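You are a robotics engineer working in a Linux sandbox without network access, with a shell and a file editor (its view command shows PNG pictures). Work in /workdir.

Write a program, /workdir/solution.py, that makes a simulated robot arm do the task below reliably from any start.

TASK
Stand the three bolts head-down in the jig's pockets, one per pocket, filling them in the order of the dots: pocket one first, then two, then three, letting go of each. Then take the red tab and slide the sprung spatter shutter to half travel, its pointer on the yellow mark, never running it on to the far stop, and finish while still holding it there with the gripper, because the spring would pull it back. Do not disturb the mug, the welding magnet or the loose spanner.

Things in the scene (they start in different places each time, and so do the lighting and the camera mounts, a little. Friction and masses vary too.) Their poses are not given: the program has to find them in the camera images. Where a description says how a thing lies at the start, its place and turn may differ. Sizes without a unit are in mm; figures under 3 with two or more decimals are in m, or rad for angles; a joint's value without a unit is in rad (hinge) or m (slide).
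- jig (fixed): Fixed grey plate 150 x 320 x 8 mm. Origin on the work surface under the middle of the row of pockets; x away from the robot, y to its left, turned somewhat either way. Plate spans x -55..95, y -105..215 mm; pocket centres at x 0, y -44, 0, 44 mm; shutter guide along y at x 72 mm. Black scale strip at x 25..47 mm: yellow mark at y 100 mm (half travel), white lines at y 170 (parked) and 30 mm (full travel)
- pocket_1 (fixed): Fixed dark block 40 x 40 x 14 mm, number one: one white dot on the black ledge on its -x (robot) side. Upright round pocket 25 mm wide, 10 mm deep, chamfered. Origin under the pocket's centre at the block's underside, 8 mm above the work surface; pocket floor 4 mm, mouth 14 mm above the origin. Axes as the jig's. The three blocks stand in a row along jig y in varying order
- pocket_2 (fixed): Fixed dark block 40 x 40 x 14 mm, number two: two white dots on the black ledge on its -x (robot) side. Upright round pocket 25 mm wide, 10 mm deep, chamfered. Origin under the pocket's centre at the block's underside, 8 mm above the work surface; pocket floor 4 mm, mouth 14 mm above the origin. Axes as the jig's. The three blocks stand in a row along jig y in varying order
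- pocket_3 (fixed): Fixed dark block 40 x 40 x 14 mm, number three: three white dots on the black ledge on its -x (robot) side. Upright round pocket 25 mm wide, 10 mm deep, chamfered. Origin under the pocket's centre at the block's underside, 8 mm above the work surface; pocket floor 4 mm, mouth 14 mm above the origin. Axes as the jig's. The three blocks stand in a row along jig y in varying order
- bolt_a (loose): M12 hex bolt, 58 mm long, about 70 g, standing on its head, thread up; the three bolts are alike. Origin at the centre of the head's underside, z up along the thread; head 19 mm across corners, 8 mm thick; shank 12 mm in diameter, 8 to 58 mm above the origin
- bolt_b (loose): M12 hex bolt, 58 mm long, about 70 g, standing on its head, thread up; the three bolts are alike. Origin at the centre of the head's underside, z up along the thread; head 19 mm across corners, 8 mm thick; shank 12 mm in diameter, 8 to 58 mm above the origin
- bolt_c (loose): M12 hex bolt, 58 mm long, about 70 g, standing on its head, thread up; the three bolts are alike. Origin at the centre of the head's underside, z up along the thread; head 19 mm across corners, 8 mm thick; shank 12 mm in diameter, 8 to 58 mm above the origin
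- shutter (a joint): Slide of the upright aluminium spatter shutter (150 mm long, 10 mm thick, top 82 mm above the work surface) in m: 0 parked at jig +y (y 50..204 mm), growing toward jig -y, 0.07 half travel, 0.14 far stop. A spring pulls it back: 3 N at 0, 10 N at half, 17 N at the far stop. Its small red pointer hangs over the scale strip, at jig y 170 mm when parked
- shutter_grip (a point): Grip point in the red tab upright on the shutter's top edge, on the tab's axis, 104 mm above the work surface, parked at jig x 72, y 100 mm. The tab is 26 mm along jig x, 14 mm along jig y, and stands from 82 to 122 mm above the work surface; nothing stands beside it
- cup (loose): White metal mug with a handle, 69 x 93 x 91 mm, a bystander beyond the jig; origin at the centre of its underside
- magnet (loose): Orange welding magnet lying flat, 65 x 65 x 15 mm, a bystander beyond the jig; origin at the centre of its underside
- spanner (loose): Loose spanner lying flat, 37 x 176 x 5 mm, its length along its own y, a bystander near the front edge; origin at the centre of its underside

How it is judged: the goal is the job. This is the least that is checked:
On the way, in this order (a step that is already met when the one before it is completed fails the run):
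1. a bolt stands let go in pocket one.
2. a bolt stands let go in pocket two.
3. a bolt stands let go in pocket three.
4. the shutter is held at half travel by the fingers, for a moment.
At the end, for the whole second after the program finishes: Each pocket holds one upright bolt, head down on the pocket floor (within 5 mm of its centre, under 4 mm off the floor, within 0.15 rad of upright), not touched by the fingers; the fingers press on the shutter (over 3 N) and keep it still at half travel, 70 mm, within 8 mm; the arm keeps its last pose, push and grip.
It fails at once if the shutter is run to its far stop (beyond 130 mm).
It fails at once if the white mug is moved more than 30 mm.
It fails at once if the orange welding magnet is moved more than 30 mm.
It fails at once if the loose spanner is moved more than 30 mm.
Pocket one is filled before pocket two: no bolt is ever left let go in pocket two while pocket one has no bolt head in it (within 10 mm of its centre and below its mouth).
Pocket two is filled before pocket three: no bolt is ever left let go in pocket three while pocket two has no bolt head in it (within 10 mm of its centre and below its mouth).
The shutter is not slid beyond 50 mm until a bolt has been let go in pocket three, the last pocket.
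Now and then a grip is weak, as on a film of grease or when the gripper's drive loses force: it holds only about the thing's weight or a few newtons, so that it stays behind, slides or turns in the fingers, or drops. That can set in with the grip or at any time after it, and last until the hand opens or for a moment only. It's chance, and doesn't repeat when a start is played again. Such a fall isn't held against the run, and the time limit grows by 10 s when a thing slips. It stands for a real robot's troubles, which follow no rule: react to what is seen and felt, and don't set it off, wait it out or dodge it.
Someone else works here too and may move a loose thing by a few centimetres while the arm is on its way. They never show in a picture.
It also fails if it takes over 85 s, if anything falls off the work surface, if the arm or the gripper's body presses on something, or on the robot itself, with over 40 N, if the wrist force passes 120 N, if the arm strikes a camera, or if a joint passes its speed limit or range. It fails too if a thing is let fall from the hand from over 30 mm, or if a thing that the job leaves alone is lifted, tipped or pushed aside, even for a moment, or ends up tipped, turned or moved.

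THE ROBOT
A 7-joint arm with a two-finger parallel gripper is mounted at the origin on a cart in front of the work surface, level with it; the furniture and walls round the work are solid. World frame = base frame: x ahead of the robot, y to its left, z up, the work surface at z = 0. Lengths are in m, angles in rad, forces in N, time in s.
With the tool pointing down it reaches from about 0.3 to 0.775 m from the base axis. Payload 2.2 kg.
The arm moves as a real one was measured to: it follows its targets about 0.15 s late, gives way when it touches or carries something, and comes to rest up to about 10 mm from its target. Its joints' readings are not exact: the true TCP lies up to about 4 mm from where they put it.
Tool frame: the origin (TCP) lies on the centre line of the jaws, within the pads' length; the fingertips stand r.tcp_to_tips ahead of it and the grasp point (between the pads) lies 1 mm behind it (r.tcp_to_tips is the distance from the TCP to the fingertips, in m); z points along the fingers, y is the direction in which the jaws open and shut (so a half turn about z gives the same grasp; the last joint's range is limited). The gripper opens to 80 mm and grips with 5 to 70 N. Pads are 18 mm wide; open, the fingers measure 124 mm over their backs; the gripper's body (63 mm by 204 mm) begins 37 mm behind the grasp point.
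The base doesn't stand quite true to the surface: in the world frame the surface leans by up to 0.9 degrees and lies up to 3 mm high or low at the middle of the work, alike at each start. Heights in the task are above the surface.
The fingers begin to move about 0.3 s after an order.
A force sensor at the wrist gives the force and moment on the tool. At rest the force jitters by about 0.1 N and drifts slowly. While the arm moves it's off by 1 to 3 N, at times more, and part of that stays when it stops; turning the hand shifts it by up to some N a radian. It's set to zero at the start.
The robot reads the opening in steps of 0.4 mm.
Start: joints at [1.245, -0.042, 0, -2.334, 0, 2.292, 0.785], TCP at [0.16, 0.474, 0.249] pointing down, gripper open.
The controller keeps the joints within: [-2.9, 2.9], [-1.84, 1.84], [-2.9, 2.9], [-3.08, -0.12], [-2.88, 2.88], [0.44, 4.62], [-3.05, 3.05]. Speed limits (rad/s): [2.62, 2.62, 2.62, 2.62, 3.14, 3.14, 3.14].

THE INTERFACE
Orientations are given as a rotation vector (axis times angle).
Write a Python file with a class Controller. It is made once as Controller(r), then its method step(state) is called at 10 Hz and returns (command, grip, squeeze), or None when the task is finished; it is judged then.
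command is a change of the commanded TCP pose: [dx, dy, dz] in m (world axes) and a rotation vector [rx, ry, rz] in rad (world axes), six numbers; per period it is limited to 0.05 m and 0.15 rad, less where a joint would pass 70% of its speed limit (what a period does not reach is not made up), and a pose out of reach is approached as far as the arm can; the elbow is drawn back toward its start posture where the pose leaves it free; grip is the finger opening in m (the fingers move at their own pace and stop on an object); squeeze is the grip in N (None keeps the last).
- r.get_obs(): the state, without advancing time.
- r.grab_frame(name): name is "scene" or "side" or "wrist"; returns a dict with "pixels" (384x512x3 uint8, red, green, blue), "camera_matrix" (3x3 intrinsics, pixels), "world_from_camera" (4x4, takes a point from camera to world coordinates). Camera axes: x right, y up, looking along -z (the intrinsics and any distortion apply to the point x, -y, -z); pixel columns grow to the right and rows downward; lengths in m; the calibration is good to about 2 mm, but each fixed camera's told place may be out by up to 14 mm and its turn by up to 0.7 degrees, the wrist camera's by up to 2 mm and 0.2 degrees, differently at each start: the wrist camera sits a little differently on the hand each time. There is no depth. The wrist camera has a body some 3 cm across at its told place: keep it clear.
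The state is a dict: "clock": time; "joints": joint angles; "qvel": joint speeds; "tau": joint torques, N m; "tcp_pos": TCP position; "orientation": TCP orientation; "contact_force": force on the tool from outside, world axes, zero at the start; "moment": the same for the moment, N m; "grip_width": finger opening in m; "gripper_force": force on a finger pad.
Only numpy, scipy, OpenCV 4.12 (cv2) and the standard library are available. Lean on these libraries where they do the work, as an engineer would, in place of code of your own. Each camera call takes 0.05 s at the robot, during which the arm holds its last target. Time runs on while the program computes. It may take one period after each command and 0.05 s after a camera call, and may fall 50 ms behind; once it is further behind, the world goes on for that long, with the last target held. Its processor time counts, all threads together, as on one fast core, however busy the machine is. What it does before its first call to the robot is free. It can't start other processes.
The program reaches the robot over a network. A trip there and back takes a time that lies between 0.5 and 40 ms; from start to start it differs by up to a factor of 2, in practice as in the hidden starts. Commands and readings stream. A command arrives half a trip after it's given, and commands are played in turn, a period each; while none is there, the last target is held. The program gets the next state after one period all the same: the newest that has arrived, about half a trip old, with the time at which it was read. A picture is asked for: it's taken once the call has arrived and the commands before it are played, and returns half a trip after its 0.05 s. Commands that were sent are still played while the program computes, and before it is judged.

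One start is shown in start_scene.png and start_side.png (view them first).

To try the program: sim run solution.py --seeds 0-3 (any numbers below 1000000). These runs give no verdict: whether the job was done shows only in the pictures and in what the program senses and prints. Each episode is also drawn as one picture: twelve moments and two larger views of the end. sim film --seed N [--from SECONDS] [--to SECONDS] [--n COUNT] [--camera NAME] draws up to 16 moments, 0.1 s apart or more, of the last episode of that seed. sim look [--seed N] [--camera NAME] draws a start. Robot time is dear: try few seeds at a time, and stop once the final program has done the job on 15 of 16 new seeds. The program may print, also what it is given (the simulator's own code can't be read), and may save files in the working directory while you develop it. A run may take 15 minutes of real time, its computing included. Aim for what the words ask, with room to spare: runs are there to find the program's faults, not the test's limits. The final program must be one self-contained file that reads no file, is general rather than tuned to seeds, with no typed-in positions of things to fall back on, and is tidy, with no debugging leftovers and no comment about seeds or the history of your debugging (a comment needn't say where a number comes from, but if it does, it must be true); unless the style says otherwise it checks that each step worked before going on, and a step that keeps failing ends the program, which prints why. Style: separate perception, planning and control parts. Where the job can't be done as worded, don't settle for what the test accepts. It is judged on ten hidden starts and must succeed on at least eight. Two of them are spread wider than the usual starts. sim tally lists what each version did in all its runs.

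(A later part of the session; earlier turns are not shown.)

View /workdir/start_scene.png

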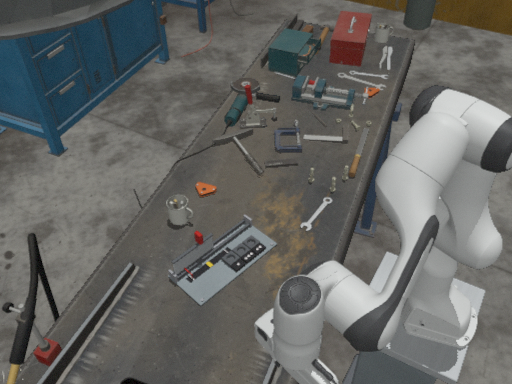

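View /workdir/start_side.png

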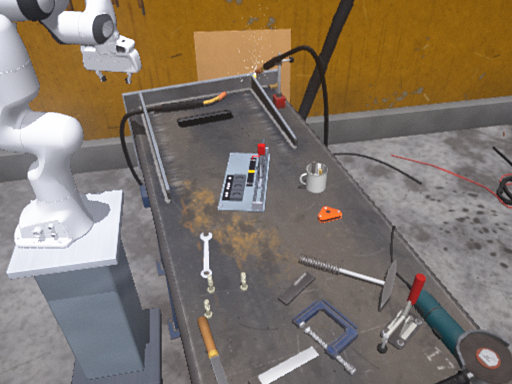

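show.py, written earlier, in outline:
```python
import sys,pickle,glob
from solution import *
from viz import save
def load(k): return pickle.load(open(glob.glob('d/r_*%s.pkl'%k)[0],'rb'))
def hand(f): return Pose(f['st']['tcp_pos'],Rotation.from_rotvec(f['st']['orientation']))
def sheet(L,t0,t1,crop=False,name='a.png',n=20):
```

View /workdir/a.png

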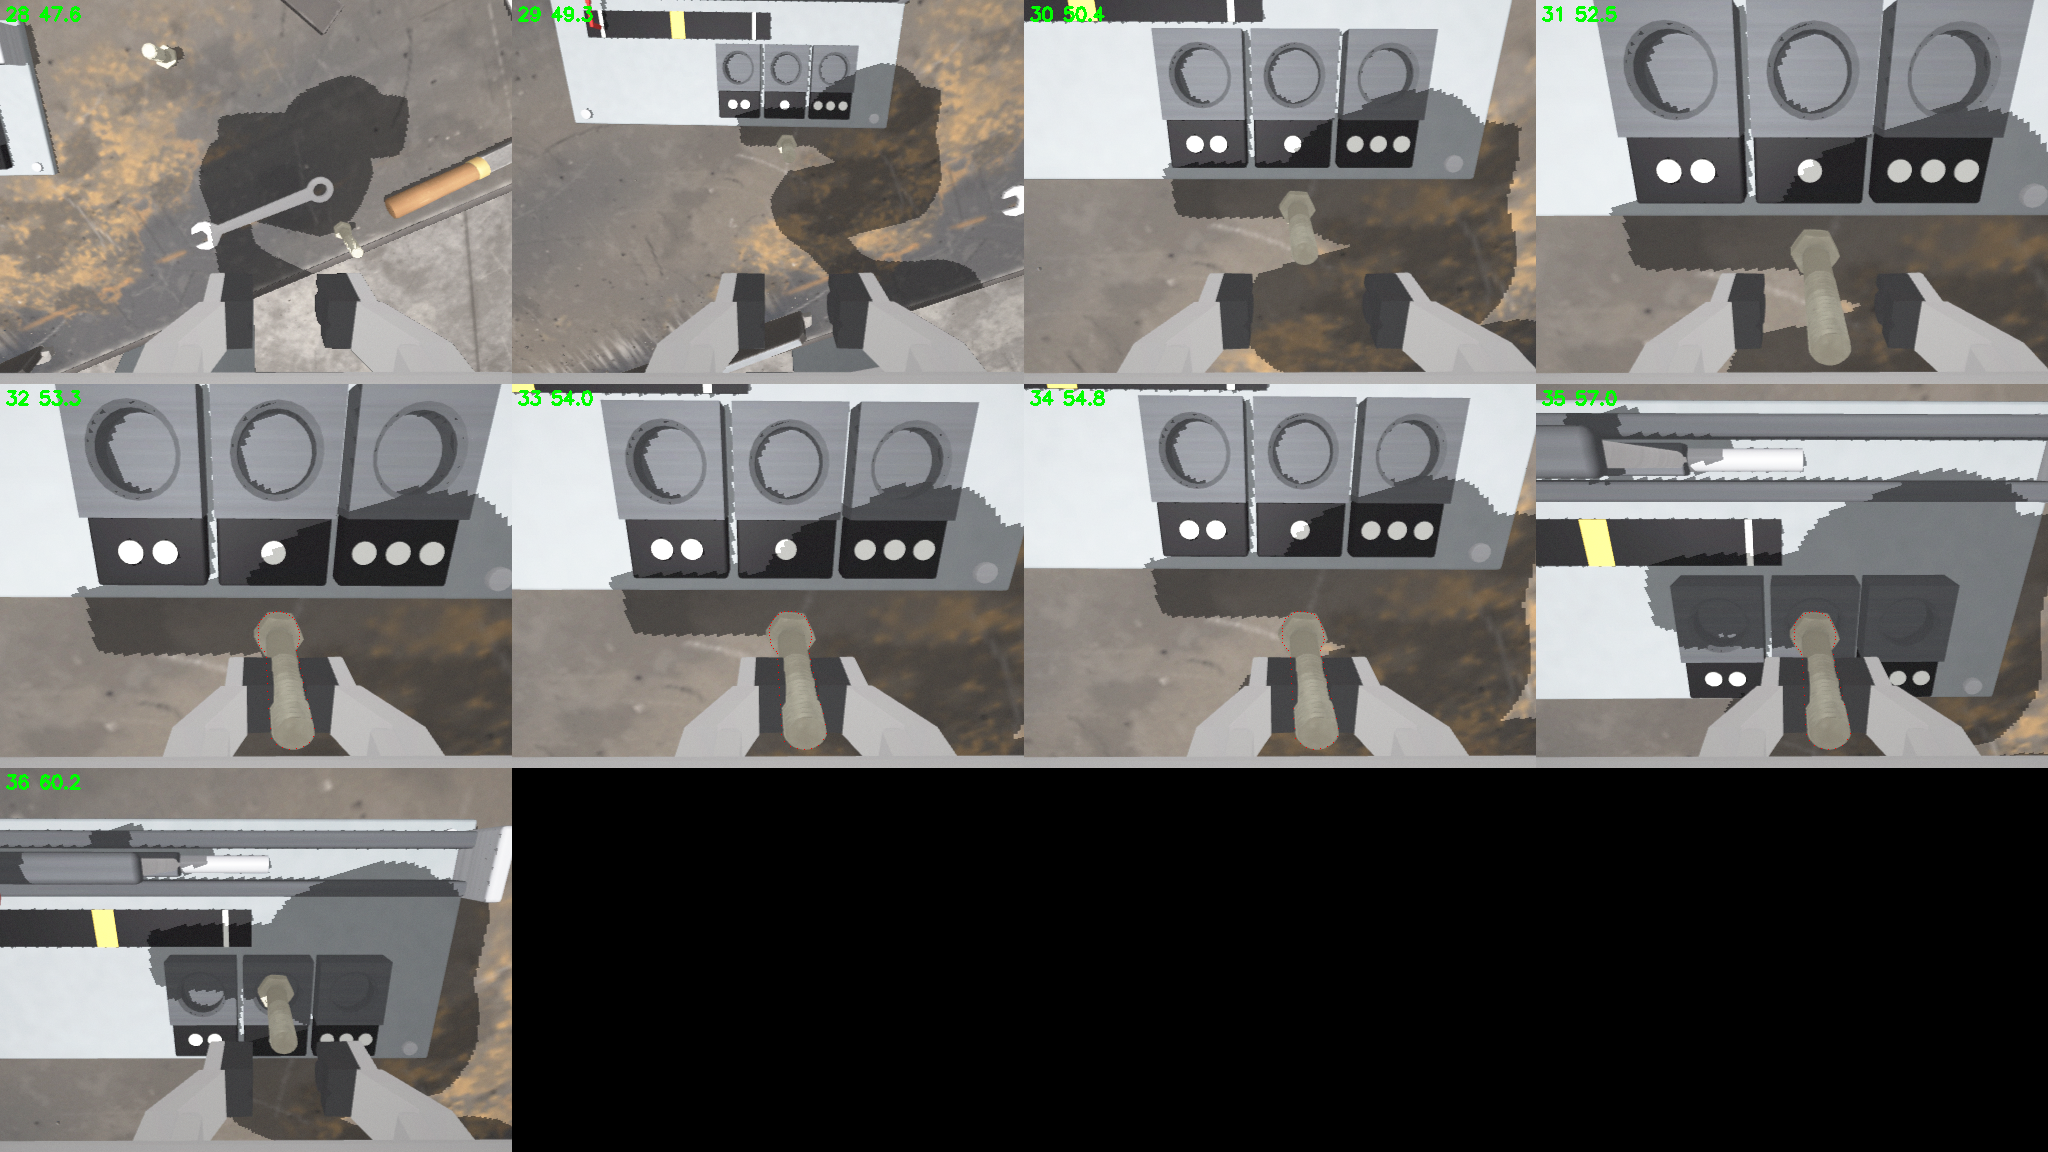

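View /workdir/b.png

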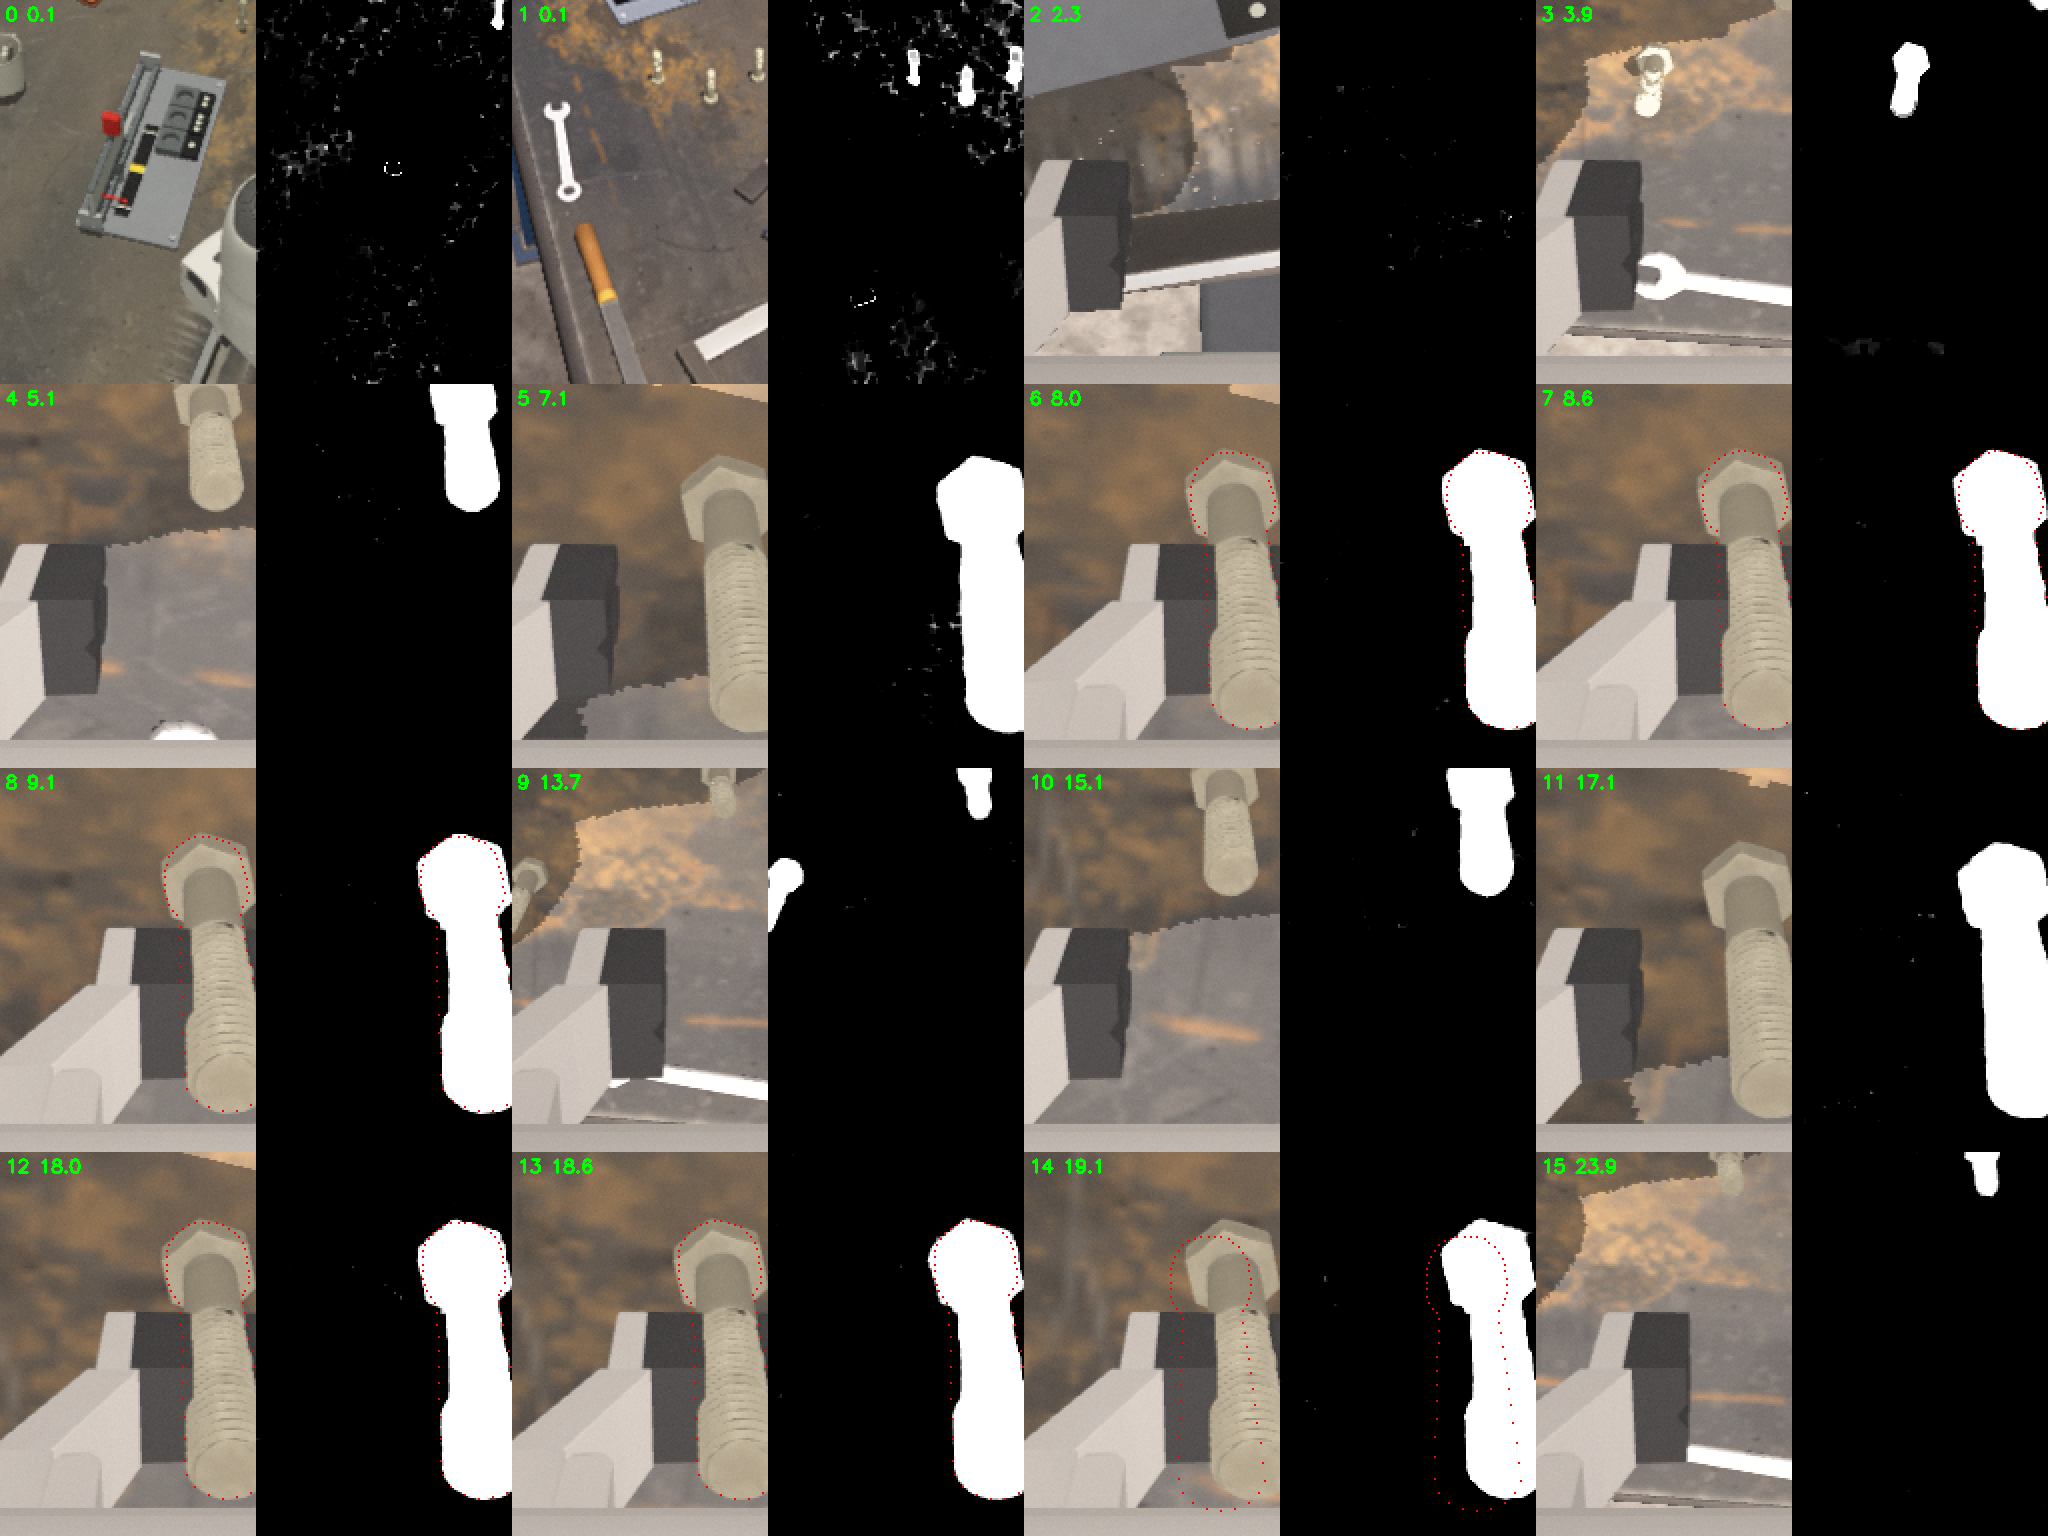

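```bash
cd /workdir; cat > ident.py <<'E'
from show import *
DH=[(0,.333,0),(0,0,-np.pi/2),(0,.316,np.pi/2),(.0825,0,np.pi/2),(-.0825,.384,-np.pi/2),(0,0,np.pi/2),(.088,0,np.pi/2)]
def fk(q):
    T=np.eye(4);ax=[];o=[]
    for (a,d,al),t in zip(DH,q):
        ca,sa,c,s=np.cos(al),np.sin(al),np.cos(t),np.sin(t)
        T=T@np.array([[c,-s,0,a],[s*ca,c*ca,-sa,-d*sa],[s*sa,c*sa,ca,d*ca],[0,0,0,1]]);ax.append(T[:3,2]);o.append(T[:3,3])
    return T,np.array(ax),np.array(o)
def jac(q,p):
    T,ax,o=fk(q);return np.vstack([np.cross(ax,p-o).T,ax.T])
if __name__=='__main__':
  np.set_printoptions(precision=4)
  rows=[];Y=[];E=[];QD=[]
  for k in sys.argv[1:]:
    S=load(k)['st'];st=S[0][0];T=fk(st['joints'])[0];print(np.linalg.inv(T)@np.r_[st['tcp_pos'],1],Rotation.from_matrix(T[:3,:3].T@Rotation.from_rotvec(st['orientation']).as_matrix()).as_rotvec())
    for a,b in zip(S,S[1:]):
        st=b[0]
        if st['clock']-a[0]['clock']>.11: continue
        sent=Arm.shifted(Pose(a[1],Rotation.from_rotvec(a[2])),a[3]);e=Arm.difference(sent,Pose(st['tcp_pos'],Rotation.from_rotvec(st['orientation'])))
        J=jac(st['joints'],st['tcp_pos']);qd=st['qvel'];W=np.array([1,1,1,.3,.3,.3])
        E.append(np.linalg.pinv(J)@e);QD.append(qd)
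        if np.abs(qd).max()<.5: rows.append(W[:,None]*np.hstack([J*np.tanh(qd/.015),J*qd,J]));Y.append(e*W)
  A=np.vstack(rows);y=np.concatenate(Y);x=np.linalg.lstsq(A,y,rcond=1e-3)[0];print(x.reshape(3,7),np.std(y-A@x))
  E=np.array(E);QD=np.array(QD);ims=[]
  for j in range(8):
    im=np.full((400,450,3),255,'u1');im[200]=0;im[:,225]=0
    for t in range(0,400,40): im[t,::5]=100
    if j<7:
      for v,e in zip(QD[:,j],E[:,j]): cv2.circle(im,(int(225+v*1500),int(200-e*4000)),1,(255,0,0),-1)
    ims.append(im)
  save('a.png',np.vstack([np.hstack(ims[:4]),np.hstack(ims[4:])]))
  print(np.array([s[0]['joints'] for s in S[::40]]))
E
python3 ident.py 6569 0252
```

View /workdir/a.png

```text
[-0.     -0.      0.2112  1.    ] [ 0.     -0.     -0.7854]
[-0.     -0.      0.2112  1.    ] [ 0.     -0.     -0.7854]
[[ 0.0049  0.0082  0.0032  0.0063  0.013   0.0167  0.0153]
 [ 0.1046  0.1603  0.1758  0.1688  0.1648  0.2211  0.1761]
 [ 0.0031  0.0006 -0.005   0.0022  0.0001  0.0025 -0.0021]] 0.0037518687898844766
[[ 1.2449 -0.0426  0.     -2.3374  0.      2.2923  0.7854]
 [-0.0123  0.3085 -0.3264 -1.9253  0.1277  2.2098  0.1219]
 [-0.2489  0.4874 -0.0742 -2.2468  0.086   2.7318  0.1191]
 [-0.2433  0.3006 -0.026  -2.376   0.0344  2.6982  0.2147]
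 [-0.2639  0.4336 -0.0047 -2.3695  0.0019  2.8142  0.2456]
 [-0.2079  0.3722  0.0045 -2.4649 -0.0077  2.8393  0.319 ]
 [-0.2388  0.2603  0.0216 -2.392   0.0131  2.5935  0.2516]
 [-0.1942  0.3193  0.0009 -2.4877 -0.0037  2.7945  0.3203]
 [-0.1587  0.1626 -0.0114 -2.4761 -0.0044  2.6577  0.347 ]
 [-0.1299  0.3509  0.0126 -2.5427 -0.0205  2.9023  0.4194]
 [-0.0444  0.3104  0.0153 -2.5919 -0.0205  2.9061  0.505 ]
 [-0.1313  0.1774  0.041  -2.4824  0.032   2.6047  0.3632]
 [-0.0472  0.2414  0.021  -2.618  -0.0335  2.8551  0.5153]]
```

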